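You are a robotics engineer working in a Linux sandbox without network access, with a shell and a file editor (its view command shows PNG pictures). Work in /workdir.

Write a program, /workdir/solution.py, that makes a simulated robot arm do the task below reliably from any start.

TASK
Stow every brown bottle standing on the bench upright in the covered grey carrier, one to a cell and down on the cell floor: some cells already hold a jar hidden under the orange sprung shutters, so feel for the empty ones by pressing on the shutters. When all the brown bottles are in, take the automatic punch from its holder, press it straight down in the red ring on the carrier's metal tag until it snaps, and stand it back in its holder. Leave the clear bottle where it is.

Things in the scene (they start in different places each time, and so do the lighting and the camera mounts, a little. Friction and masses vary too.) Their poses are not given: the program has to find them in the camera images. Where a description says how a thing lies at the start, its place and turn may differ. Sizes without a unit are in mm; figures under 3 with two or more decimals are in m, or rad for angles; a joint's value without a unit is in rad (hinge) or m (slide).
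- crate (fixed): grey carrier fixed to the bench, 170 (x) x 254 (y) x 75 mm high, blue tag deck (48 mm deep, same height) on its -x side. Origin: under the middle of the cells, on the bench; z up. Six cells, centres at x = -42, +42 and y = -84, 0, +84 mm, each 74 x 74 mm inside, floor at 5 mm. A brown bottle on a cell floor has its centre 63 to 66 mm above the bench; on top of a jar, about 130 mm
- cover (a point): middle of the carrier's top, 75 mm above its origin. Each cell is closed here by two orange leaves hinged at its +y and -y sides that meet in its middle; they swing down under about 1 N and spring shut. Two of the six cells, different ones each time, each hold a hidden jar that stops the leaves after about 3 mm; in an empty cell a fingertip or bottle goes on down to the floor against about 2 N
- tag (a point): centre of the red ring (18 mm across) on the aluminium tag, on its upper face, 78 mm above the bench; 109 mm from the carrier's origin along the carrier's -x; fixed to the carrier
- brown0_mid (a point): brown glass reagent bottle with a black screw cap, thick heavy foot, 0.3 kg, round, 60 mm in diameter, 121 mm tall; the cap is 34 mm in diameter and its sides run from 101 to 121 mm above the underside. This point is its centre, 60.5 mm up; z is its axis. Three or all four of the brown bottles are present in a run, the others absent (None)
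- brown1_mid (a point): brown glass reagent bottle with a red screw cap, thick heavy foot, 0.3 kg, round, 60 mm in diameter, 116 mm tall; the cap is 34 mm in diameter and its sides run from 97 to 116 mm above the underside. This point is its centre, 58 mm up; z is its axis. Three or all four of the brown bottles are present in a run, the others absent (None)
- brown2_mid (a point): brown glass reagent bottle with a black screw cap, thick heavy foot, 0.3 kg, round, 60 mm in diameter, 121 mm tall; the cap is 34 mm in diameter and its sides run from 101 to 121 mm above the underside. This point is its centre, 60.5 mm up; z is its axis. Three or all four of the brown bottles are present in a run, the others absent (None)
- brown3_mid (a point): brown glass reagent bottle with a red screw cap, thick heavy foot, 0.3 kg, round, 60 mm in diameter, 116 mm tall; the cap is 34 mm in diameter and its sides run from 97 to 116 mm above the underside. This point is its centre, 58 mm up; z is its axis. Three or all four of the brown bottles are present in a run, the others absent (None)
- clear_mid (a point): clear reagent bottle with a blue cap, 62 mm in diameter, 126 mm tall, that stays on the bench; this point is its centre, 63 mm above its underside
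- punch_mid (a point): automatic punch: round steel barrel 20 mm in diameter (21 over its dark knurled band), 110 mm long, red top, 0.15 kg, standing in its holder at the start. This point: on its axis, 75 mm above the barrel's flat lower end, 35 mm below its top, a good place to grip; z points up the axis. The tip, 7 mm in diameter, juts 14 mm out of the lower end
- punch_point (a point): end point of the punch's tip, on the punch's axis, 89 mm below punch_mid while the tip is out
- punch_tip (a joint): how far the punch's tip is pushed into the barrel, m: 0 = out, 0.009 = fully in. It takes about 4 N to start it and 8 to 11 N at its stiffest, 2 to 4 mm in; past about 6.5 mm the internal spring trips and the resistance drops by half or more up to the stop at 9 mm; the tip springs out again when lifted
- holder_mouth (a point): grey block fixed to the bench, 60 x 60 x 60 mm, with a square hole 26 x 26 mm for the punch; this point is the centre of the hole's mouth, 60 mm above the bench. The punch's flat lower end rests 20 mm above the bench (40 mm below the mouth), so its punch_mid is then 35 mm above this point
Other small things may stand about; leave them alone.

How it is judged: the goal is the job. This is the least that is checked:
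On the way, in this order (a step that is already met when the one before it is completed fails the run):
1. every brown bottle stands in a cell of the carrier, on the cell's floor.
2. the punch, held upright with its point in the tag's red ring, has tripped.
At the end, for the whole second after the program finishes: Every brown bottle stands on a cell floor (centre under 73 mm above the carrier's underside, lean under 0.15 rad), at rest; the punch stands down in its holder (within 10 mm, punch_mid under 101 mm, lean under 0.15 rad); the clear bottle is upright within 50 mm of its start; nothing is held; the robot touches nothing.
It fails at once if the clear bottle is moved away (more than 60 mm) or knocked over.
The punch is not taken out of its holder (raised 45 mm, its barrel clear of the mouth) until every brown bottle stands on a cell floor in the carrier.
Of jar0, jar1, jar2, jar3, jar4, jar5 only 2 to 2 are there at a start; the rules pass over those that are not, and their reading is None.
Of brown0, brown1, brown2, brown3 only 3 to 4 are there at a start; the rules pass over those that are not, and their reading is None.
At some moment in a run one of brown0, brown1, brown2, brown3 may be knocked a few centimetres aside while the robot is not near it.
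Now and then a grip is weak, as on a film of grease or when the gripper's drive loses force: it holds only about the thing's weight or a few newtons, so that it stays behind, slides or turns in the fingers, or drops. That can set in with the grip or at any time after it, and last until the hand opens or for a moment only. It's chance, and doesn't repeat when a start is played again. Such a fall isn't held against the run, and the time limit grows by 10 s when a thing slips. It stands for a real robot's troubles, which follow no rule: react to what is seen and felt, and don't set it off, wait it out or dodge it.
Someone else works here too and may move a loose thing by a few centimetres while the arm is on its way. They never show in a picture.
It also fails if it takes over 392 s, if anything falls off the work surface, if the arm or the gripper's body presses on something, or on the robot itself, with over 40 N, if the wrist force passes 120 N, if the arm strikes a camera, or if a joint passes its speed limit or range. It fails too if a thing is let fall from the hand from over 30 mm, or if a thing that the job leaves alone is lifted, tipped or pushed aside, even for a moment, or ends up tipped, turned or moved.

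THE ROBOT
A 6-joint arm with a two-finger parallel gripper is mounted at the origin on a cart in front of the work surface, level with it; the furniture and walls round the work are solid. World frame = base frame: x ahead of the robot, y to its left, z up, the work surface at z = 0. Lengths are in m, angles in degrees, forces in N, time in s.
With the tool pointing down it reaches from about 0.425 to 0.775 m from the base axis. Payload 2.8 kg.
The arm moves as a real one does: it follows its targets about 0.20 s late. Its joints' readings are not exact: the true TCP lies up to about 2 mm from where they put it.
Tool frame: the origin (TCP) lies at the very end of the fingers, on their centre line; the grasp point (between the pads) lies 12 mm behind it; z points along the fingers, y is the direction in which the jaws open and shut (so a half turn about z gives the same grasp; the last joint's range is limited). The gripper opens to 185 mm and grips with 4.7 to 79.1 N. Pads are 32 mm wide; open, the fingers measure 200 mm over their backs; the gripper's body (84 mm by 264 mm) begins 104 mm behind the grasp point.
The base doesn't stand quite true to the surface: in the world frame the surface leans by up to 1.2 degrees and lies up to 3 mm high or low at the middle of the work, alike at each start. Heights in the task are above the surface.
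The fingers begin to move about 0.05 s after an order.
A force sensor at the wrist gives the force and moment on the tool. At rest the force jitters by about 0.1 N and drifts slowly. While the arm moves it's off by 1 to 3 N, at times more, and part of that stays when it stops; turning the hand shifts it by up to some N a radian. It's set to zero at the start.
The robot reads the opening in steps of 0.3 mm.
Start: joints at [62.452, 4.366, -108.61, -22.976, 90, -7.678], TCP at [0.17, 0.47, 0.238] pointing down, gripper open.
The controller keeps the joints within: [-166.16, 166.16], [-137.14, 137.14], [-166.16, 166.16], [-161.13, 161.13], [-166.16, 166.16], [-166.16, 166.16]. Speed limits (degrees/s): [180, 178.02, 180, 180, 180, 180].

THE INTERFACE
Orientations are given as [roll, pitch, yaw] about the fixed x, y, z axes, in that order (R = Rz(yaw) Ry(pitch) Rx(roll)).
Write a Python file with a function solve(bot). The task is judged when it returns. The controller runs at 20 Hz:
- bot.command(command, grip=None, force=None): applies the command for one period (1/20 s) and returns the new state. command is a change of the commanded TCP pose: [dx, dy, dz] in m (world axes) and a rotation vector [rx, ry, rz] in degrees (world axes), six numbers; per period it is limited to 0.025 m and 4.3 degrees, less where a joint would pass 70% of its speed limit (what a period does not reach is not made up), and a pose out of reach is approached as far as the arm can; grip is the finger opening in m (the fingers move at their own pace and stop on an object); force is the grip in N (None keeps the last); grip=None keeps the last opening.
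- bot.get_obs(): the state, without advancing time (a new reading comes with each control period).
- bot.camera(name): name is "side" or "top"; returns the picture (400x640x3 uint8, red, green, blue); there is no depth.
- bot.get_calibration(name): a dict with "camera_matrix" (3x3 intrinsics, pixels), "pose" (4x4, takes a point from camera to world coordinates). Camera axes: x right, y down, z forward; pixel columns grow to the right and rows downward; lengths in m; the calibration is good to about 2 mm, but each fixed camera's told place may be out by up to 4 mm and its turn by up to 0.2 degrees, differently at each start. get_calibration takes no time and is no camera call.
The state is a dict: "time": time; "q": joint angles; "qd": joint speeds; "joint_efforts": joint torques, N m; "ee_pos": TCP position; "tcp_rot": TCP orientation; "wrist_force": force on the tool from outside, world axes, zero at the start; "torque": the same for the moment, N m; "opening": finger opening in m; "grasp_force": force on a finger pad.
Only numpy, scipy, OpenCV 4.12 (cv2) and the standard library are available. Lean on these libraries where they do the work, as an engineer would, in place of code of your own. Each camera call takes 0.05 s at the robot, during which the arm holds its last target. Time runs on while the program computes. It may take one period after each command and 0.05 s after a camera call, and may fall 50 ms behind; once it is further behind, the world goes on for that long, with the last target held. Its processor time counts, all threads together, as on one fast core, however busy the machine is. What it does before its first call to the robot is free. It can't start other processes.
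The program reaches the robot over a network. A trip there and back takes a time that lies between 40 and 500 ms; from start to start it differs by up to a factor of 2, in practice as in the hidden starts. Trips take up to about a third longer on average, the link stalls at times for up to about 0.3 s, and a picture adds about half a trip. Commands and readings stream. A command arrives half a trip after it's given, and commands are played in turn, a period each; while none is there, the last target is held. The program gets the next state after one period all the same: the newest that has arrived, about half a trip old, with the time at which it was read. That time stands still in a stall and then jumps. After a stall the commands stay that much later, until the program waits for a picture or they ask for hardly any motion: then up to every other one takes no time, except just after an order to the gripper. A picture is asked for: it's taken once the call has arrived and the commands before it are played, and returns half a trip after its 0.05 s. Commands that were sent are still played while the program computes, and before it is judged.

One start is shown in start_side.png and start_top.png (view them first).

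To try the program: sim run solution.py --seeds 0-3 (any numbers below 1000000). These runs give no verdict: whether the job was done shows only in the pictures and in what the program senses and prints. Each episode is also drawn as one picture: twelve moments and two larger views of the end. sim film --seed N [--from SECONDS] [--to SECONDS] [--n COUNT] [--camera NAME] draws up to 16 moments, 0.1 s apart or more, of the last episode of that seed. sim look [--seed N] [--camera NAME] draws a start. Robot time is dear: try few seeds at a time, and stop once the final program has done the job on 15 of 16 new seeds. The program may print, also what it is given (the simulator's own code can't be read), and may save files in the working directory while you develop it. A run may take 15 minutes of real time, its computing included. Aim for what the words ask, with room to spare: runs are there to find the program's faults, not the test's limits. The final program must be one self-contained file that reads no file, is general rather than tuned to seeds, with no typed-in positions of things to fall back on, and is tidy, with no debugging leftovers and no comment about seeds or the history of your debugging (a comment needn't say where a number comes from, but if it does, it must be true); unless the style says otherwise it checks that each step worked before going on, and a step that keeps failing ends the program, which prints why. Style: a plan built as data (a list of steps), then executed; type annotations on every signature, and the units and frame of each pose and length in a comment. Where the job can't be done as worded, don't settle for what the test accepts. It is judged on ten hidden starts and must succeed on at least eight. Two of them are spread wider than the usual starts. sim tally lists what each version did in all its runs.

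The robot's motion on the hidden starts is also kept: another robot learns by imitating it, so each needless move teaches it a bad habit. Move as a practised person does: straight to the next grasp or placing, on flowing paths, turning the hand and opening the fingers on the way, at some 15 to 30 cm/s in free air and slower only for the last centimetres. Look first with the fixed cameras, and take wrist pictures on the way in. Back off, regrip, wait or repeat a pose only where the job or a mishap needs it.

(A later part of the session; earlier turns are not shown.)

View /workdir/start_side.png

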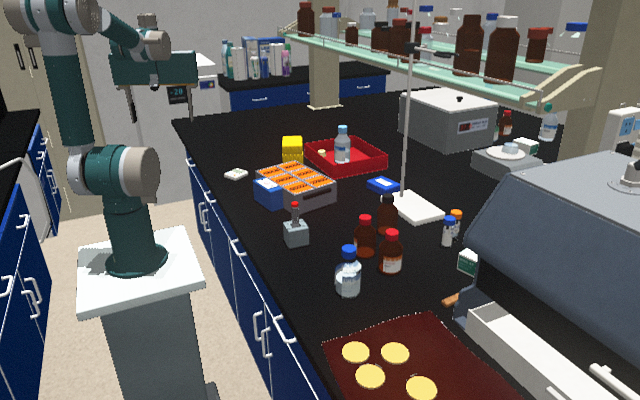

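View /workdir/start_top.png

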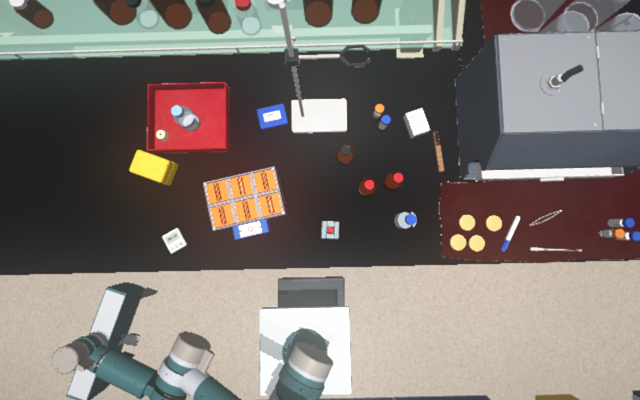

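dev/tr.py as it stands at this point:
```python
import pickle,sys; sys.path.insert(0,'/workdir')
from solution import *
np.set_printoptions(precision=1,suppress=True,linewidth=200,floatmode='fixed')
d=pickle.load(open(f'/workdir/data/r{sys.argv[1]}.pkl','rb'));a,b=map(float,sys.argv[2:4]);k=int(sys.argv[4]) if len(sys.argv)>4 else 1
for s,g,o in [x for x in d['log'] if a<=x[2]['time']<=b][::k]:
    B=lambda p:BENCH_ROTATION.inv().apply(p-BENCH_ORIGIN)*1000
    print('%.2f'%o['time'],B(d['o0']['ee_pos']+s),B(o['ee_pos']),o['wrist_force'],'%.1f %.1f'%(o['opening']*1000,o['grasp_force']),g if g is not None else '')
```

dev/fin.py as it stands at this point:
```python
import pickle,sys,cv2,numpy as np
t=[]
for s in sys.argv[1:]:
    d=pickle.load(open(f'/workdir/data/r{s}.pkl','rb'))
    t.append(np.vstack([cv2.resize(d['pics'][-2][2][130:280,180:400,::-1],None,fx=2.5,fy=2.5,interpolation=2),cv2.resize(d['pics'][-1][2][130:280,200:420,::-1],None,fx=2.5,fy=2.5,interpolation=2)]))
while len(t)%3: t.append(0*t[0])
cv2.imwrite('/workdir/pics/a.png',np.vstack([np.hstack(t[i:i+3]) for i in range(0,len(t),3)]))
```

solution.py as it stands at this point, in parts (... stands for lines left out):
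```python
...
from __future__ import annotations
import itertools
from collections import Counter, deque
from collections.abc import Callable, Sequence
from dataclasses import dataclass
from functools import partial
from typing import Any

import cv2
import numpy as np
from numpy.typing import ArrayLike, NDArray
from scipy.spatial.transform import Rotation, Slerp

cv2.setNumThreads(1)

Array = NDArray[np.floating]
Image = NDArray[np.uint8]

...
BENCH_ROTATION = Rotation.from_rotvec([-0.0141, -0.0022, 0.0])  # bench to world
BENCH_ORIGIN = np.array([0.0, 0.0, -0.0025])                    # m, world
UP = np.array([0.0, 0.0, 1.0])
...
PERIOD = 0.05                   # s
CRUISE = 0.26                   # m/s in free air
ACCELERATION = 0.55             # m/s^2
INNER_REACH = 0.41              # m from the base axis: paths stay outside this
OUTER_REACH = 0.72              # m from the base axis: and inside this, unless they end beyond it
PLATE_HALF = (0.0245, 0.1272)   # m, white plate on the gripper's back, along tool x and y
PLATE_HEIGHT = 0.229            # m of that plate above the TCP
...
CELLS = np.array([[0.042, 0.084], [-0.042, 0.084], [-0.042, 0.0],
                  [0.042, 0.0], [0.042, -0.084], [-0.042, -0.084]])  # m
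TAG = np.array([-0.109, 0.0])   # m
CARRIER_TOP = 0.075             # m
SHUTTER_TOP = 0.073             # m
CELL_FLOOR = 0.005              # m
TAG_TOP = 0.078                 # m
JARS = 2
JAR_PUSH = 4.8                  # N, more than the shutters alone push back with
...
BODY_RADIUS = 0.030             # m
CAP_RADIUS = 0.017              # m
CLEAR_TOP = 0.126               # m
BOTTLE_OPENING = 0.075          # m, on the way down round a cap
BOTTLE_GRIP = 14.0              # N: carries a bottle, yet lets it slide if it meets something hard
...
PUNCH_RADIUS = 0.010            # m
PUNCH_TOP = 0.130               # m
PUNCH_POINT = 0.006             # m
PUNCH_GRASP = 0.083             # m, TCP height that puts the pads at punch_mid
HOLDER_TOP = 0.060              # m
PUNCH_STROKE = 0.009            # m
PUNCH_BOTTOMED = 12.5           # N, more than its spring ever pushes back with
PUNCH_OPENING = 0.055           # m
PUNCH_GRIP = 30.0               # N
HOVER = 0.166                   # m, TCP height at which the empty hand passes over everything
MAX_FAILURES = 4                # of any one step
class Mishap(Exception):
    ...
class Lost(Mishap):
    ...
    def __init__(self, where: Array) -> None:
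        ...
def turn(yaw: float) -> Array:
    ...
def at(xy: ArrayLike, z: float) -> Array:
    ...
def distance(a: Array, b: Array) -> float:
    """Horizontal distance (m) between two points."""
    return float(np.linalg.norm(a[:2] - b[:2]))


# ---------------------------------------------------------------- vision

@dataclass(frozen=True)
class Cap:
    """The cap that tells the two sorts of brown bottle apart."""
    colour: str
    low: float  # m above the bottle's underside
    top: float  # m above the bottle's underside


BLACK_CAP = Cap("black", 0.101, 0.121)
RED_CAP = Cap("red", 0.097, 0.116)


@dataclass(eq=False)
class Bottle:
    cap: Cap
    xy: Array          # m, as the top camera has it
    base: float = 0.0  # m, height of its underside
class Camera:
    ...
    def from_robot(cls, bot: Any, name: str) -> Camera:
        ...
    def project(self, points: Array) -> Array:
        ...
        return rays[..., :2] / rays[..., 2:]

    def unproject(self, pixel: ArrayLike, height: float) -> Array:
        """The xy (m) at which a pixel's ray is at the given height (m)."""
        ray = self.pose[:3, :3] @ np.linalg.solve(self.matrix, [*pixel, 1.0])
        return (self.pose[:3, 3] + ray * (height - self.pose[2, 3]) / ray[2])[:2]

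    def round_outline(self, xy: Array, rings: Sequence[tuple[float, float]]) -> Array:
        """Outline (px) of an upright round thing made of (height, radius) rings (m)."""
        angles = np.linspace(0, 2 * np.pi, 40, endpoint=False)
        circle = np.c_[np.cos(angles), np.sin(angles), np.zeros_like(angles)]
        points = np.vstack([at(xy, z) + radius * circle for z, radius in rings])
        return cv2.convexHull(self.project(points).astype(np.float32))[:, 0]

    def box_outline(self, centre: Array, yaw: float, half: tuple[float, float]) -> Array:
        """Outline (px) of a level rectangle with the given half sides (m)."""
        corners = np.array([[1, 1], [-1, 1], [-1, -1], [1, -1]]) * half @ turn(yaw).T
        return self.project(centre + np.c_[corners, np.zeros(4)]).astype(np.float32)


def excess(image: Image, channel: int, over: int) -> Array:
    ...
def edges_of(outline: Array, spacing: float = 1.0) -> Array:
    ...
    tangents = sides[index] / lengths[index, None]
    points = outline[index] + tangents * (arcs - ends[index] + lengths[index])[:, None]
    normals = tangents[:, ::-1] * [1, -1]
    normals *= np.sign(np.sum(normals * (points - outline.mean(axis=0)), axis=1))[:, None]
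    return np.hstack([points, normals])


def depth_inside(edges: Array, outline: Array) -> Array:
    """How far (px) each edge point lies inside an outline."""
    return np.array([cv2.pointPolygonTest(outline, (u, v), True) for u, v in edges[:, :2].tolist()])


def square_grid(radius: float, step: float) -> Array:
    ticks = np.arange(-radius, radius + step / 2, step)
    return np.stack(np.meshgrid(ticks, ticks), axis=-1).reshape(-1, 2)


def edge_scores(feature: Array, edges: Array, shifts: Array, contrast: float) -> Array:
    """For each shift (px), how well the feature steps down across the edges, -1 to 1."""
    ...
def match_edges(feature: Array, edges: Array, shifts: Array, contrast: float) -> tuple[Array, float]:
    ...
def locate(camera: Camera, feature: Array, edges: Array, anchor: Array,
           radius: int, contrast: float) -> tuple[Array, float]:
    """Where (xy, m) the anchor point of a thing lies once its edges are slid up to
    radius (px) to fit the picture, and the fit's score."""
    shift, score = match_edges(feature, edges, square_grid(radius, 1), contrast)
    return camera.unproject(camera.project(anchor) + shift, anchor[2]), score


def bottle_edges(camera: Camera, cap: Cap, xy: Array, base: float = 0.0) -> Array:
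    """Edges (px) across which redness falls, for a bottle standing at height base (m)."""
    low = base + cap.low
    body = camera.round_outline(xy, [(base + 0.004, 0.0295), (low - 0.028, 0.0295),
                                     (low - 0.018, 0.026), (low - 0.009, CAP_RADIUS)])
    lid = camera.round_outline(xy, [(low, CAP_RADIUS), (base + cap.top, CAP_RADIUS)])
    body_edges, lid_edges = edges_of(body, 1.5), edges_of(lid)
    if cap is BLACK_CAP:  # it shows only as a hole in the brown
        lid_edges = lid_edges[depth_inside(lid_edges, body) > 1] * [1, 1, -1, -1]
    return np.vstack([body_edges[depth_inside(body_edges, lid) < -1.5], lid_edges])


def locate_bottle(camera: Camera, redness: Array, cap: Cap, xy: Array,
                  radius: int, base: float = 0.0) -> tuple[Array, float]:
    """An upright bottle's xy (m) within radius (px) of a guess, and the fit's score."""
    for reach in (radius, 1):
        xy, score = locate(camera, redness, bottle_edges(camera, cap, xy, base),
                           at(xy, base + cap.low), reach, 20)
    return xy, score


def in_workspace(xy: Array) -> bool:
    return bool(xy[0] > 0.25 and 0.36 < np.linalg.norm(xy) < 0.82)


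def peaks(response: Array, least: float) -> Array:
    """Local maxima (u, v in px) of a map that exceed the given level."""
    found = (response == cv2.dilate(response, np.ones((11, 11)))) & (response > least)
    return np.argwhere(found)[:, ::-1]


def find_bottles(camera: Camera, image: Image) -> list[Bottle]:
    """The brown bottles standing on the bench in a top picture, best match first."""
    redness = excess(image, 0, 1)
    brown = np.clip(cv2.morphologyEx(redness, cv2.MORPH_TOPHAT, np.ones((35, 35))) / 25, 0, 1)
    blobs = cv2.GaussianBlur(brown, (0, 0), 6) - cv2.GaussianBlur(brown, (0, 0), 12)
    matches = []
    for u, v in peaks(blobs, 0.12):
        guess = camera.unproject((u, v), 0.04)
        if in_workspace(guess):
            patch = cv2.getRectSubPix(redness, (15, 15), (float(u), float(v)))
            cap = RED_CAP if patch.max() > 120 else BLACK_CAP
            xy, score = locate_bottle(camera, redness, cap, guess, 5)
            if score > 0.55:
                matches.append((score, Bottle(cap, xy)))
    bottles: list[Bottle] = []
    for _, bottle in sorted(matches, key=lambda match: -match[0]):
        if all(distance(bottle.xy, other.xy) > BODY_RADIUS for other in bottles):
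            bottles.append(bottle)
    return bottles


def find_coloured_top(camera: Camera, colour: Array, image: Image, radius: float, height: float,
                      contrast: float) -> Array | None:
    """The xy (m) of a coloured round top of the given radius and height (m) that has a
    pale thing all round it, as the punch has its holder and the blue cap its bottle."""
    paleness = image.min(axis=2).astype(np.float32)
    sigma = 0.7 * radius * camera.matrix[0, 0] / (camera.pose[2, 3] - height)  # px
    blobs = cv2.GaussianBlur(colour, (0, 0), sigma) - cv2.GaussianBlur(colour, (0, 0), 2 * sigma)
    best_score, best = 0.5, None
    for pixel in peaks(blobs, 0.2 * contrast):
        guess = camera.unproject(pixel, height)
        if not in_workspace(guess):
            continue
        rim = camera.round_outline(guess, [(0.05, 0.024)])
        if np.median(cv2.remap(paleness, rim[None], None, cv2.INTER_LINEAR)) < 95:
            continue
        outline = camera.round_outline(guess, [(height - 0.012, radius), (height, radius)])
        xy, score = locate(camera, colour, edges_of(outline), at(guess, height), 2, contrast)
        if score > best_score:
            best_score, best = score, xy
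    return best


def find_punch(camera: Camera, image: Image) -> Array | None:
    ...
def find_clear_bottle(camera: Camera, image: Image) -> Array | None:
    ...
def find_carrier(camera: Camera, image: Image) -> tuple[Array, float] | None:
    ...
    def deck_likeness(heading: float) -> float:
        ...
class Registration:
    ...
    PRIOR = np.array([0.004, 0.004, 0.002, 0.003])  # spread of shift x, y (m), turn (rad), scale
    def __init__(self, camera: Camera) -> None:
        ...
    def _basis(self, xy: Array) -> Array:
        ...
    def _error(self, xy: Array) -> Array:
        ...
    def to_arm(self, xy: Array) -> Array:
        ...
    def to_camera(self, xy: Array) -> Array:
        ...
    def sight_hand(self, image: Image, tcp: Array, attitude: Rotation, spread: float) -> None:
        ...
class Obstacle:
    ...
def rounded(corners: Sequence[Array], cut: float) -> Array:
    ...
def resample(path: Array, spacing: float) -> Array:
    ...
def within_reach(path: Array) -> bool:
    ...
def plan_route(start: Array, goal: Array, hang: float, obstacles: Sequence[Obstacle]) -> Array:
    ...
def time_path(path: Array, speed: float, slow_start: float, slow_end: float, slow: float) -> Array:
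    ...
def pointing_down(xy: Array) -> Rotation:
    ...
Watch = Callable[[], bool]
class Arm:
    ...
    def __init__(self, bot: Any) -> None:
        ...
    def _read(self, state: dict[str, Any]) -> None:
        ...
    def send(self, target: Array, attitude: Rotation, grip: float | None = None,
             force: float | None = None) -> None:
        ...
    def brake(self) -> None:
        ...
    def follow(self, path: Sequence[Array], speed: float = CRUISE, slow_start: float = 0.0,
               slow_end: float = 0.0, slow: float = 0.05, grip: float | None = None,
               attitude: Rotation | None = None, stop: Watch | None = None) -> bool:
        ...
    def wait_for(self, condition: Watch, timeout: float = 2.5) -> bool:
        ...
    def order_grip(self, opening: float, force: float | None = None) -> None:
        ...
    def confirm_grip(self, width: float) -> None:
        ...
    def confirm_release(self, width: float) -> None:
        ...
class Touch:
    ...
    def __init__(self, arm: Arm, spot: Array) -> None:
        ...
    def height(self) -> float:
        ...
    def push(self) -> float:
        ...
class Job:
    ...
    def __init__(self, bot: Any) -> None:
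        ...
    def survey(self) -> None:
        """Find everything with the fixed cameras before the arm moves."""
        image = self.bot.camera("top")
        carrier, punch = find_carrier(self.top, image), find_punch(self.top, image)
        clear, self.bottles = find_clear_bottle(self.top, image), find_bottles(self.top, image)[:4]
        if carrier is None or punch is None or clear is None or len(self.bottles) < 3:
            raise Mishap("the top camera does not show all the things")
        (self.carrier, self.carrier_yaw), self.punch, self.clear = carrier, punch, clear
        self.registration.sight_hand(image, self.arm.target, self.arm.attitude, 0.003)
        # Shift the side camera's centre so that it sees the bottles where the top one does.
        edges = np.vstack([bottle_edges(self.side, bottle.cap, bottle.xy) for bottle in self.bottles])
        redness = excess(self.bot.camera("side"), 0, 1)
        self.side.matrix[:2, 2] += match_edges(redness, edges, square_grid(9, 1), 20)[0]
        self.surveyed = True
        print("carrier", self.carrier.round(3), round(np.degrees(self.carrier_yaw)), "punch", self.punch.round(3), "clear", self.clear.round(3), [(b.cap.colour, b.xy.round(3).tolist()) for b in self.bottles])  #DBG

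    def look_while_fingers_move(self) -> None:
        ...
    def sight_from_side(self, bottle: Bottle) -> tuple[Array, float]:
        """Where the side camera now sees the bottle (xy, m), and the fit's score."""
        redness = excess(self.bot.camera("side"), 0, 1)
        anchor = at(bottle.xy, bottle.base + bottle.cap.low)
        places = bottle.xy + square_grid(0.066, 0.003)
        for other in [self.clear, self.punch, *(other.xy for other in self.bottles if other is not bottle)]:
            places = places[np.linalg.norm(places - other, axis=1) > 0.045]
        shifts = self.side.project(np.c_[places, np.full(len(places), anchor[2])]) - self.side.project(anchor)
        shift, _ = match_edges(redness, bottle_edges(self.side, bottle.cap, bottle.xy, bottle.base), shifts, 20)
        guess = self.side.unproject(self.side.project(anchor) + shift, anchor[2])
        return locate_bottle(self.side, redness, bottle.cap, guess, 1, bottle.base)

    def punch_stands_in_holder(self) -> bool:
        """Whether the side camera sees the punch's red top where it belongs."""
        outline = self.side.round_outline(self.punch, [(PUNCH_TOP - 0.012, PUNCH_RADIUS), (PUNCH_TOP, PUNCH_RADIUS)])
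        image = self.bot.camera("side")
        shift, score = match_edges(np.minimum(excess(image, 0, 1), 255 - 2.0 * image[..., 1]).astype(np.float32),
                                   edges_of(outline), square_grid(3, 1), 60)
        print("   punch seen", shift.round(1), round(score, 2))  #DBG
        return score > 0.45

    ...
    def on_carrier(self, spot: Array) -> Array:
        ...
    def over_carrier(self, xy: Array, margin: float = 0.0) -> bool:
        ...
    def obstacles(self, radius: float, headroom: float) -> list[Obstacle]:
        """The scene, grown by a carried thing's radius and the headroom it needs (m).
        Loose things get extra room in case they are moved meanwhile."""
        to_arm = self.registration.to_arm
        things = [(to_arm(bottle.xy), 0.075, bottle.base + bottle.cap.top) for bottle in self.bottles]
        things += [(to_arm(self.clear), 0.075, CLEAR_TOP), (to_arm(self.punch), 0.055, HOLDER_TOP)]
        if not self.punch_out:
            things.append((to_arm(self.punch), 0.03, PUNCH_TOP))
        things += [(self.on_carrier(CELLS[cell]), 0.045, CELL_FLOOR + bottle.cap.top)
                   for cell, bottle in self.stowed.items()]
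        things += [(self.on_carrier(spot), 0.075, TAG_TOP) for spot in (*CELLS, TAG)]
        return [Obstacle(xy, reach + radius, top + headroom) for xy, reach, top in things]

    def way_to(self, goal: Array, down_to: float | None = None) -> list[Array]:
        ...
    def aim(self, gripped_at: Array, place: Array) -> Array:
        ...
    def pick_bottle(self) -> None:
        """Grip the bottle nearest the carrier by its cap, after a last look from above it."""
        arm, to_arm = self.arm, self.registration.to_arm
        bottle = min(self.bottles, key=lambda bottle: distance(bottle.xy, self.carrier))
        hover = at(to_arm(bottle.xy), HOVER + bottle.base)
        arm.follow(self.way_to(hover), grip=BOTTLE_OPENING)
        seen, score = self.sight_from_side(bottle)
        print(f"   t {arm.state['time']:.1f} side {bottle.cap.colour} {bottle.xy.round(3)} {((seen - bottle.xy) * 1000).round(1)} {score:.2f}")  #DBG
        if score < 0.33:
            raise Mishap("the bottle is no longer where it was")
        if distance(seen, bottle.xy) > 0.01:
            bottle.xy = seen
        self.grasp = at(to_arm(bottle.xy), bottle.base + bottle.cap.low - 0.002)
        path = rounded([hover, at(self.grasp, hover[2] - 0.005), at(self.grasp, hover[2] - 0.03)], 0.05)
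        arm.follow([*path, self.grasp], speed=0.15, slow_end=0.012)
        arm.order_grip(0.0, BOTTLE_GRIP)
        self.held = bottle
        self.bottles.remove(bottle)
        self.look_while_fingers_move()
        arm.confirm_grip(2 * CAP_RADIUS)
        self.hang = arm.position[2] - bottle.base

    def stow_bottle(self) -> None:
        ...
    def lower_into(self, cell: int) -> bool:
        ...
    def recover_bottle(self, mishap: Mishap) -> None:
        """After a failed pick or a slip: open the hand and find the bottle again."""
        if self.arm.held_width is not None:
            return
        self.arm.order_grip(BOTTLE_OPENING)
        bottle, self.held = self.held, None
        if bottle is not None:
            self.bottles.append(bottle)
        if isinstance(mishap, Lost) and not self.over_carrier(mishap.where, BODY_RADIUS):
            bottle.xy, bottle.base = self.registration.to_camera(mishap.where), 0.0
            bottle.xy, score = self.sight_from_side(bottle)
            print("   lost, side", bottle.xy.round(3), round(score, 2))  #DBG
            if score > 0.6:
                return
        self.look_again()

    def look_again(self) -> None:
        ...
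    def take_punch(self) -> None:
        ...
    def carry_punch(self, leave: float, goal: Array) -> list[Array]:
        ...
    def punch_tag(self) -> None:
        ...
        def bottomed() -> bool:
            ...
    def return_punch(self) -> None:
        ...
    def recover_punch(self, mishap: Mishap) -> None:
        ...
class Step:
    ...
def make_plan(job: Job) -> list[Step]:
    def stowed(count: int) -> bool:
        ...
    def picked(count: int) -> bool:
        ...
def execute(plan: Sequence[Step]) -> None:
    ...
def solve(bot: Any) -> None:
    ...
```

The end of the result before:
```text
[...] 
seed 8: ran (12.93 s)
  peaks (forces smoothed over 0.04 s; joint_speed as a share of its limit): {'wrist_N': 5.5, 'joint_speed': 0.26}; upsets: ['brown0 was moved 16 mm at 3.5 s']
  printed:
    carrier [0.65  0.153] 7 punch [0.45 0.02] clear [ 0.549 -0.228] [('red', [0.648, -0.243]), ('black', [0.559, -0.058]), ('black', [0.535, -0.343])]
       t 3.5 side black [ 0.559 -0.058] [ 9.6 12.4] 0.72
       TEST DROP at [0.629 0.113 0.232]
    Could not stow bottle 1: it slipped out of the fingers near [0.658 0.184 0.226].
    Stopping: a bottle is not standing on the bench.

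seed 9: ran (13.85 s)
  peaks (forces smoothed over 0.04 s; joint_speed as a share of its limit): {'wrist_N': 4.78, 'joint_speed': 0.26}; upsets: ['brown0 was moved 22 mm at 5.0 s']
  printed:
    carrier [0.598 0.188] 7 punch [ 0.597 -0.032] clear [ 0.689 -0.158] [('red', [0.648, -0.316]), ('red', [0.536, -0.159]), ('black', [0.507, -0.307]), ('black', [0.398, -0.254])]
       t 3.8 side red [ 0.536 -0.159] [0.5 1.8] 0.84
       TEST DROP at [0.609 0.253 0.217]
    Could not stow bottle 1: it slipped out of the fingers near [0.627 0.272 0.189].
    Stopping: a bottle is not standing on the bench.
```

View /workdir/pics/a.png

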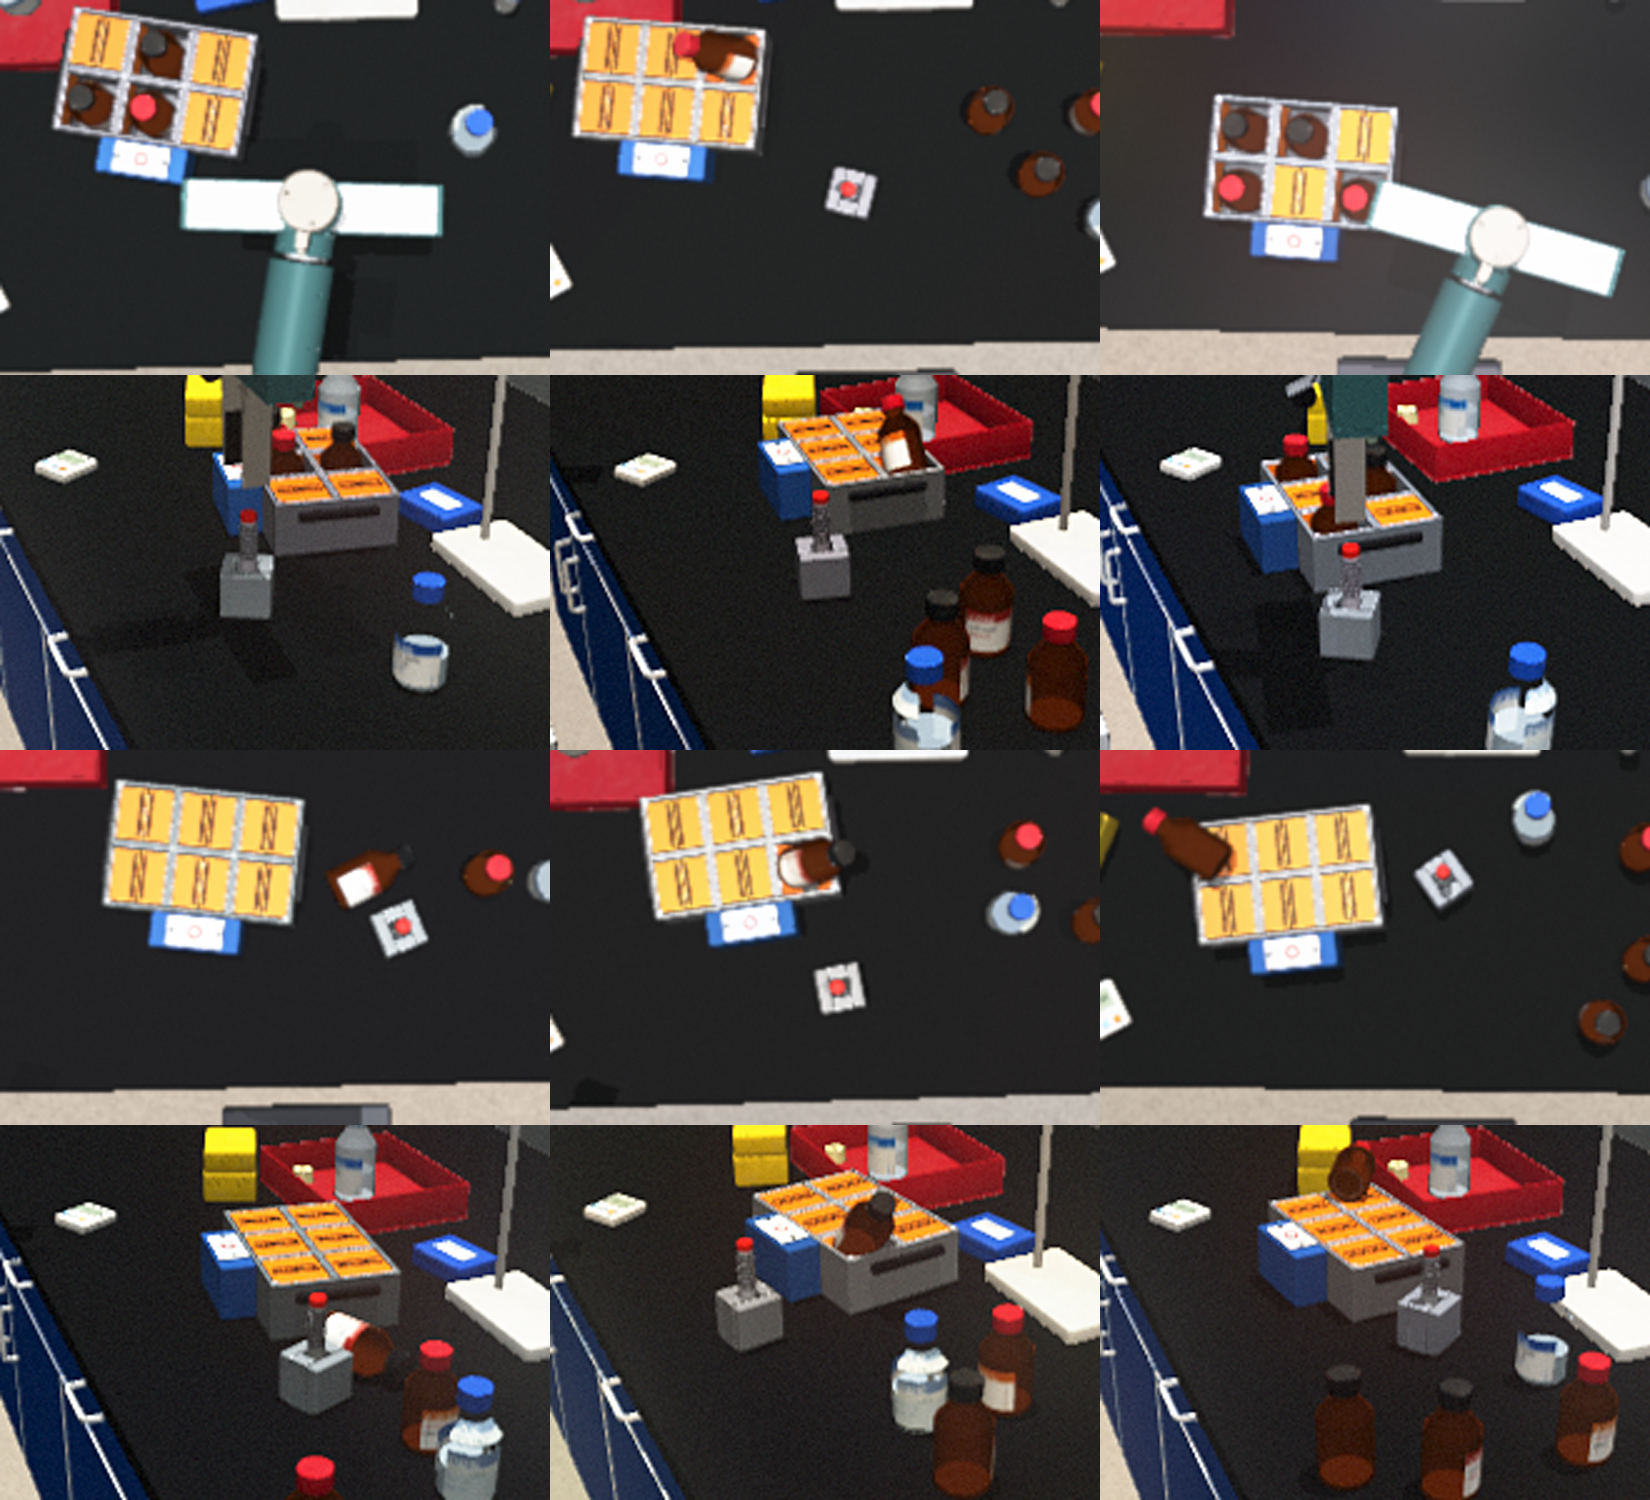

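```bash
cd /workdir; python3 dev/tr.py 4 15.6 16.8 2; echo; python3 dev/tr.py 4 50.8 52 2; echo;  python3 dev/tr.py 6 5.3 6.4 2; echo; python3 dev/tr.py 6 27.4 28.8 2; python3 - <<'E'
import pickle,numpy as np
for s in (4,6):
    d=pickle.load(open(f'/workdir/data/r{s}.pkl','rb'));o=max((x[2] for x in d['log']),key=lambda o:np.linalg.norm(o['wrist_force']));print(s,o['time'],o['wrist_force'],o['opening'],o['ee_pos'])
E
```

```text
15.62 [596.6 -46.8  99.0] [597.4 -46.3 119.9] [-0.4  3.1 -0.6] 74.9 0.0 0.0
16.12 [596.6 -46.8  99.0] [597.1 -46.3 100.5] [0.3 1.5 0.0] 33.1 3.4 
16.21 [596.6 -46.8 101.7] [597.2 -46.3 100.5] [-0.2  3.6  1.0] 32.8 13.7 
16.31 [596.7 -46.6 109.7] [597.3 -46.3 100.5] [0.0 4.5 1.6] 32.8 14.1 
16.39 [596.9 -46.1 123.2] [597.3 -46.3 100.4] [-0.0  4.1  2.3] 32.8 11.0 
16.52 [597.8 -44.2 141.8] [597.3 -46.3 100.4] [0.0 3.9 2.1] 32.8 10.9 
16.61 [600.2 -39.0 164.7] [596.3 -46.2 100.1] [1.5 2.5 2.0] 32.8 10.9 
16.72 [604.1 -30.6 184.5] [592.9 -45.6 103.1] [-0.0  3.4 -3.3] 32.4 10.9 
16.78 [609.4 -19.2 199.6] [593.3 -45.8 110.7] [ 0.1  3.2 -1.6] 32.4 10.9 

51.11 [ 460.8 -376.2   99.0] [ 461.1 -375.8  100.7] [ 1.8  4.0 -0.3] 47.1 0.0 
51.22 [ 460.8 -376.2   99.0] [ 461.3 -375.9  100.5] [1.7 4.0 0.0] 32.8 13.6 
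51.32 [ 460.8 -376.2  101.8] [ 461.4 -375.9  100.5] [1.5 4.3 1.2] 32.8 13.6 
51.42 [ 460.9 -376.0  109.9] [ 461.5 -375.9  100.5] [2.1 4.7 2.2] 32.4 14.2 
51.52 [ 461.1 -375.5  123.6] [ 461.5 -376.0  100.5] [1.9 4.5 2.8] 32.4 14.2 
51.62 [ 462.1 -373.5  142.6] [ 461.6 -376.0  100.5] [1.8 4.5 2.9] 32.4 14.2 
51.73 [ 464.5 -368.4  165.4] [ 459.9 -374.3  100.3] [2.8 4.6 1.6] 32.4 14.3 
51.83 [ 468.1 -360.8  186.3] [ 458.1 -372.6  105.8] [ 1.6  3.9 -2.1] 32.1 14.0 
51.92 [ 473.1 -350.2  204.2] [ 458.5 -373.2  118.3] [ 2.0  4.5 -1.5] 31.2 13.6 

5.72 [ 563.1 -102.7   99.0] [ 563.4 -102.3  100.7] [ 1.8 -3.5  0.2] 47.1 0.0 
5.83 [ 563.1 -102.7   99.0] [ 563.6 -102.4  100.5] [ 1.7 -2.6  0.6] 32.8 13.2 
5.92 [ 563.1 -102.7  101.7] [ 563.7 -102.5  100.5] [ 1.3 -2.9  2.0] 32.8 13.2 
6.02 [ 563.1 -102.6  109.6] [ 563.8 -102.8  100.5] [ 1.4 -4.5  2.4] 32.8 14.3 
6.11 [ 563.2 -102.1  122.9] [ 563.8 -102.8  100.5] [ 1.2 -4.3  3.8] 32.8 14.3 
6.22 [ 563.3 -100.1  141.3] [ 563.8 -102.8  100.5] [ 1.2 -4.3  3.8] 32.8 14.3 
6.31 [563.6 -94.8 164.3] [ 562.9 -102.6  100.3] [ 2.9 -5.0  4.3] 32.8 14.4 

27.42 [699.0 -40.1  95.0] [699.2 -39.7 115.1] [ 1.6 -2.6 -0.8] 74.9 0.0 0.0
27.91 [699.0 -40.1  95.0] [699.4 -39.8  96.5] [ 1.8 -3.8  0.7] 34.6 0.9 
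28.00 [699.0 -40.1  95.8] [699.5 -39.8  96.5] [ 2.0 -3.5  0.8] 32.8 13.9 
28.07 [699.0 -40.1 101.0] [699.6 -39.8  96.5] [ 1.8 -3.5  1.2] 32.8 14.0 
28.21 [698.8 -40.0 111.6] [699.7 -39.8  96.5] [ 2.0 -3.7  2.3] 32.8 14.0 
28.31 [697.7 -39.4 127.6] [699.7 -39.8  96.4] [ 2.1 -3.6  2.6] 32.8 14.0 
28.42 [694.2 -37.7 148.5] [699.7 -39.8  96.4] [ 2.3 -3.7  3.3] 32.8 14.0 
28.49 [687.3 -34.2 170.1] [697.7 -39.5  96.0] [ 2.7 -3.4  1.9] 32.8 14.1 
28.61 [677.3 -29.1 187.3] [694.7 -39.1 102.7] [ 1.8 -3.3 -5.1] 32.1 14.0 
28.68 [664.3 -22.6 200.2] [695.3 -39.3 114.3] [ 1.4 -5.0 -1.6] 28.4 0.0 
28.80 [651.0 -15.9 208.8] [693.8 -39.4 137.0] [ 2.6 -2.9 -0.5] 2.8 0.0 
4 20.2 [-12.63883278  12.25605824  93.00658507] 0.00156 [ 0.61008643 -0.04811249  0.12275016]
6 9.8083 [-12.83367245   0.20626871 101.00116846] 0.000624 [ 0.57732266 -0.10327499  0.12377549]
```

```bash
cd /workdir; python3 - <<'E'
s=open('solution.py').read()
def rep(a,b,n=1):
    global s
    assert s.count(a)>=1,a
    s=s.replace(a,b)
def between(a,b,new):
    global s
    i=s.index(a);j=s.index(b,i);s=s[:i]+new+s[j:]
rep("from scipy.spatial","from scipy.optimize import minimize\nfrom scipy.spatial")
between("    def round_outline","    def box_outline",'''    def round_outline(self, foot: Array, rings: Sequence[tuple[float, float]], axis: Array = UP) -> Array:
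        """Outline (px) of a round thing made of rings: (length along its axis from its foot,
        radius), all in m."""
        angles = np.linspace(0, 2 * np.pi, 40, endpoint=False)
        circle = np.c_[np.cos(angles), np.sin(angles)] @ np.linalg.svd(axis[None])[2][1:]
        points = np.vstack([foot + length * axis + radius * circle for length, radius in rings])
        return cv2.convexHull(self.project(points).astype(np.float32))[:, 0]

''')
between("def depth_inside","def square_grid",'''def depth_inside(edges: Array, outline: Array) -> Array:
    """How far (px) each edge point lies inside a convex outline."""
    border = edges_of(outline)
    return np.min(np.sum(border[:, :2] * border[:, 2:], axis=1) - edges[:, :2] @ border[:, 2:].T, axis=1)


''')
between("def bottle_edges","def in_workspace",'''def bottle_edges(camera: Camera, cap: Cap, foot: Array, axis: Array = UP) -> Array:
    """Edges (px) across which redness falls, for a bottle with its underside at foot (m)."""
    body = camera.round_outline(foot, [(0.004, 0.0295), (cap.low - 0.028, 0.0295),
                                       (cap.low - 0.018, 0.026), (cap.low - 0.009, CAP_RADIUS)], axis)
    lid = camera.round_outline(foot, [(cap.low, CAP_RADIUS), (cap.top, CAP_RADIUS)], axis)
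    body_edges, lid_edges = edges_of(body, 1.5), edges_of(lid)
    if cap is BLACK_CAP:  # it shows only as a hole in the brown
        lid_edges = lid_edges[depth_inside(lid_edges, body) > 1] * [1, 1, -1, -1]
    return np.vstack([body_edges[depth_inside(body_edges, lid) < -1.5], lid_edges])


def locate_bottle(camera: Camera, redness: Array, cap: Cap, xy: Array, radius: int) -> tuple[Array, float]:
    """The xy (m) of a bottle standing on the bench within radius (px) of a guess, and the
    fit's score."""
    for reach in (radius, 1):
        xy, score = locate(camera, redness, bottle_edges(camera, cap, at(xy, 0)), at(xy, cap.low), reach, 20)
    return xy, score


''')
rep("camera.round_outline(guess, [","camera.round_outline(at(guess, 0), [")
rep("self.side.round_outline(self.punch, [","self.side.round_outline(at(self.punch, 0), [")
rep("bottle_edges(self.side, bottle.cap, bottle.xy) for","bottle_edges(self.side, bottle.cap, at(bottle.xy, 0)) for")
rep("bottle_edges(self.side, bottle.cap, bottle.xy, bottle.base)","bottle_edges(self.side, bottle.cap, at(bottle.xy, 0))")
rep(", 1, bottle.base)",", 1)");rep("bottle.base + ","");rep(" + bottle.base","");rep(" - bottle.base","")
rep("bottle.xy, bottle.base = self.registration.to_camera(mishap.where), 0.0","bottle.xy = self.registration.to_camera(mishap.where)")
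rep("    xy: Array          # m, as the top camera has it\n    base: float = 0.0  # m, height of its underside\n","    xy: Array  # m, as the top camera has it\n")
between("def find_bottles","    matches = []",'''def brown_blobs(redness: Array) -> Array:
    """The centres (px) of bottle-sized reddish patches in a top picture."""
    brown = np.clip(cv2.morphologyEx(redness, cv2.MORPH_TOPHAT, np.ones((35, 35))) / 25, 0, 1)
    return peaks(cv2.GaussianBlur(brown, (0, 0), 6) - cv2.GaussianBlur(brown, (0, 0), 12), 0.12)


def find_bottles(camera: Camera, image: Image) -> list[Bottle]:
    """The brown bottles standing on the bench in a top picture, best match first."""
    redness = excess(image, 0, 1)
''')
rep("for u, v in peaks(blobs, 0.12):","for u, v in brown_blobs(redness):")
rep("def find_coloured_top",'''def dark_redness(image: Image) -> Array:
    """Redness that leaves out the bright orange of the shutters."""
    return np.clip(3 * (125 - image[..., 1].astype(np.float32)), 0, np.maximum(excess(image, 0, 1), 0))


def find_stray_bottle(views: Sequence[tuple[Camera, Image]], cap: Cap, known: Sequence[Array],
                      near: Array) -> tuple[Array, Array] | None:
    """The foot (m) and axis of a bottle that has fallen in any attitude near an xy (m), from
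    the top and the side view.  known holds the middles (m) of the other bottles."""
    features = [(camera, dark_redness(image)) for camera, image in views]
    top, top_feature = features[0]

    def foot_and_axis(pose: Array) -> tuple[Array, Array]:
        """pose is the bottle's middle (m) and its tipping as a level rotation vector (rad)."""
        axis = Rotation.from_rotvec(at(pose[3:], 0)).apply(UP)
        return pose[:3] - axis * cap.top / 2, axis

    def misfit(pose: Array, radius: int = 0) -> float:
        shifts = square_grid(radius, 2)
        return -np.mean([edge_scores(feature, bottle_edges(camera, cap, *foot_and_axis(pose)), shifts, 20).max()
                         for camera, feature in features])

    rings = [(0, 1), (25, 8), (50, 12), (70, 12), (90, 16)]  # degrees of lean, directions tried
    tippings = [turn(2 * np.pi * i / count) @ (np.radians(lean), 0) for lean, count in rings for i in range(count)]
    guesses = [np.r_[top.unproject(pixel, height), height, tipping] for pixel in brown_blobs(top_feature)
               if distance(top.unproject(pixel, 0.06), near) < 0.25
               and all(np.linalg.norm(pixel - top.project(middle)) > 10 for middle in known)
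               for height in (0.03, 0.065, 0.1, 0.125) for tipping in tippings]
    steps = np.vstack([np.zeros(5), np.diag([0.006, 0.006, 0.008, 0.15, 0.15])])
    fits = [minimize(misfit, guess, method="Nelder-Mead",
                     options={"initial_simplex": guess + steps, "xatol": 0.002, "fatol": 0.002})
            for guess in sorted(guesses, key=partial(misfit, radius=4))[:12]]
    best = min(fits, key=lambda fit: fit.fun, default=None)
    print("   stray", len(guesses), [round(-f.fun, 2) for f in fits], best and best.x.round(3))  #DBG
    return foot_and_axis(best.x) if best is not None and best.fun < -0.45 else None


def find_coloured_top''')
open('solution.py','w').write(s)
E
cat > dev/t7.py <<'E'
import pickle,sys,time; sys.path.insert(0,'/workdir')
from solution import *
import io,contextlib
class B:
    def __init__(s,d): s.d=d
    def get_calibration(s,n): return {k:v.copy() for k,v in s.d['cal'][n].items()}
    def get_obs(s): return s.d['o0']
    def camera(s,n): return s.d['pics'][n=='side'][2]
tiles=[]
for s,cap,near in ((5,RED_CAP,(.713,.238)),(7,BLACK_CAP,(.623,.075)),(8,BLACK_CAP,(.658,.184)),(9,RED_CAP,(.627,.272))):
    d=pickle.load(open(f'/workdir/data/f{s}.pkl','rb'));j=Job(B(d))
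    with contextlib.redirect_stdout(io.StringIO()): j.survey()
    views=[(j.top,d['pics'][-2][2]),(j.side,d['pics'][-1][2])]
    bs=find_bottles(*views[0]);t=time.time()
    r=find_stray_bottle(views,cap,[at(b.xy,.06) for b in bs],np.array(near));print(s,len(bs),r,time.time()-t)
    col=[]
    for cam,im in views:
        u=cam.project(r[0]+.06*r[1]).round();x=cv2.resize(cv2.getRectSubPix(im,(65,65),tuple(u)),None,fx=7,fy=7,interpolation=2)[...,::-1].copy()
        x=(255*(x/255)**.7).astype(np.uint8)
        for e in np.vstack([bottle_edges(cam,RED_CAP if cap is RED_CAP else Cap('x',.101,.121),*r)]): cv2.circle(x,tuple(((e[:2]-u+32.5)*7).astype(int).tolist()),2,(0,255,0),-1)
        col.append(x)
    tiles.append(np.vstack(col))
cv2.imwrite('/workdir/pics/a.png',np.hstack(tiles))
E
for s in 5 7 8 9; do cp data/r$s.pkl data/f$s.pkl; done; python3 dev/t7.py
```

View /workdir/pics/a.png

```text
   stray 980 [np.float64(0.66), np.float64(0.59), np.float64(0.53), np.float64(0.35), np.float64(0.71), np.float64(0.53), np.float64(0.55), np.float64(0.48), np.float64(0.44), np.float64(0.54), np.float64(0.53), np.float64(0.47)] [ 0.698  0.191  0.105 -0.65   0.132]
5 3 (array([0.69073616, 0.15567513, 0.05972245]), array([0.12256814, 0.60347232, 0.78790749])) 1.5833513736724854
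   stray 392 [np.float64(0.56), np.float64(0.52), np.float64(0.49), np.float64(0.49), np.float64(0.54), np.float64(0.38), np.float64(0.28), np.float64(0.4), np.float64(0.3), np.float64(0.44), np.float64(0.46), np.float64(0.47)] [ 0.593 -0.112  0.029  1.463  0.727]
7 2 (array([ 0.56649445, -0.05817328,  0.03318158]), array([ 0.44419448, -0.89373972, -0.06261452])) 1.3640050888061523
   stray 784 [np.float64(0.47), np.float64(0.31), np.float64(0.57), np.float64(0.52), np.float64(0.56), np.float64(0.47), np.float64(0.32), np.float64(0.38), np.float64(0.4), np.float64(0.58), np.float64(0.42), np.float64(0.43)] [0.62  0.042 0.106 0.766 0.066]
8 2 (array([0.61618099, 0.08393717, 0.06250207]), array([ 0.05964632, -0.69259576,  0.71885564])) 1.6209204196929932
   stray 784 [np.float64(0.52), np.float64(0.52), np.float64(0.5), np.float64(0.44), np.float64(0.25), np.float64(0.41), np.float64(0.42), np.float64(0.42), np.float64(0.45), np.float64(0.5), np.float64(0.46), np.float64(0.43)] [ 0.748  0.277  0.064  0.407 -0.672]
9 3 (array([0.78269239, 0.29872323, 0.02276845]), array([-0.60494767, -0.36603266,  0.70714808])) 1.3824434280395508
```

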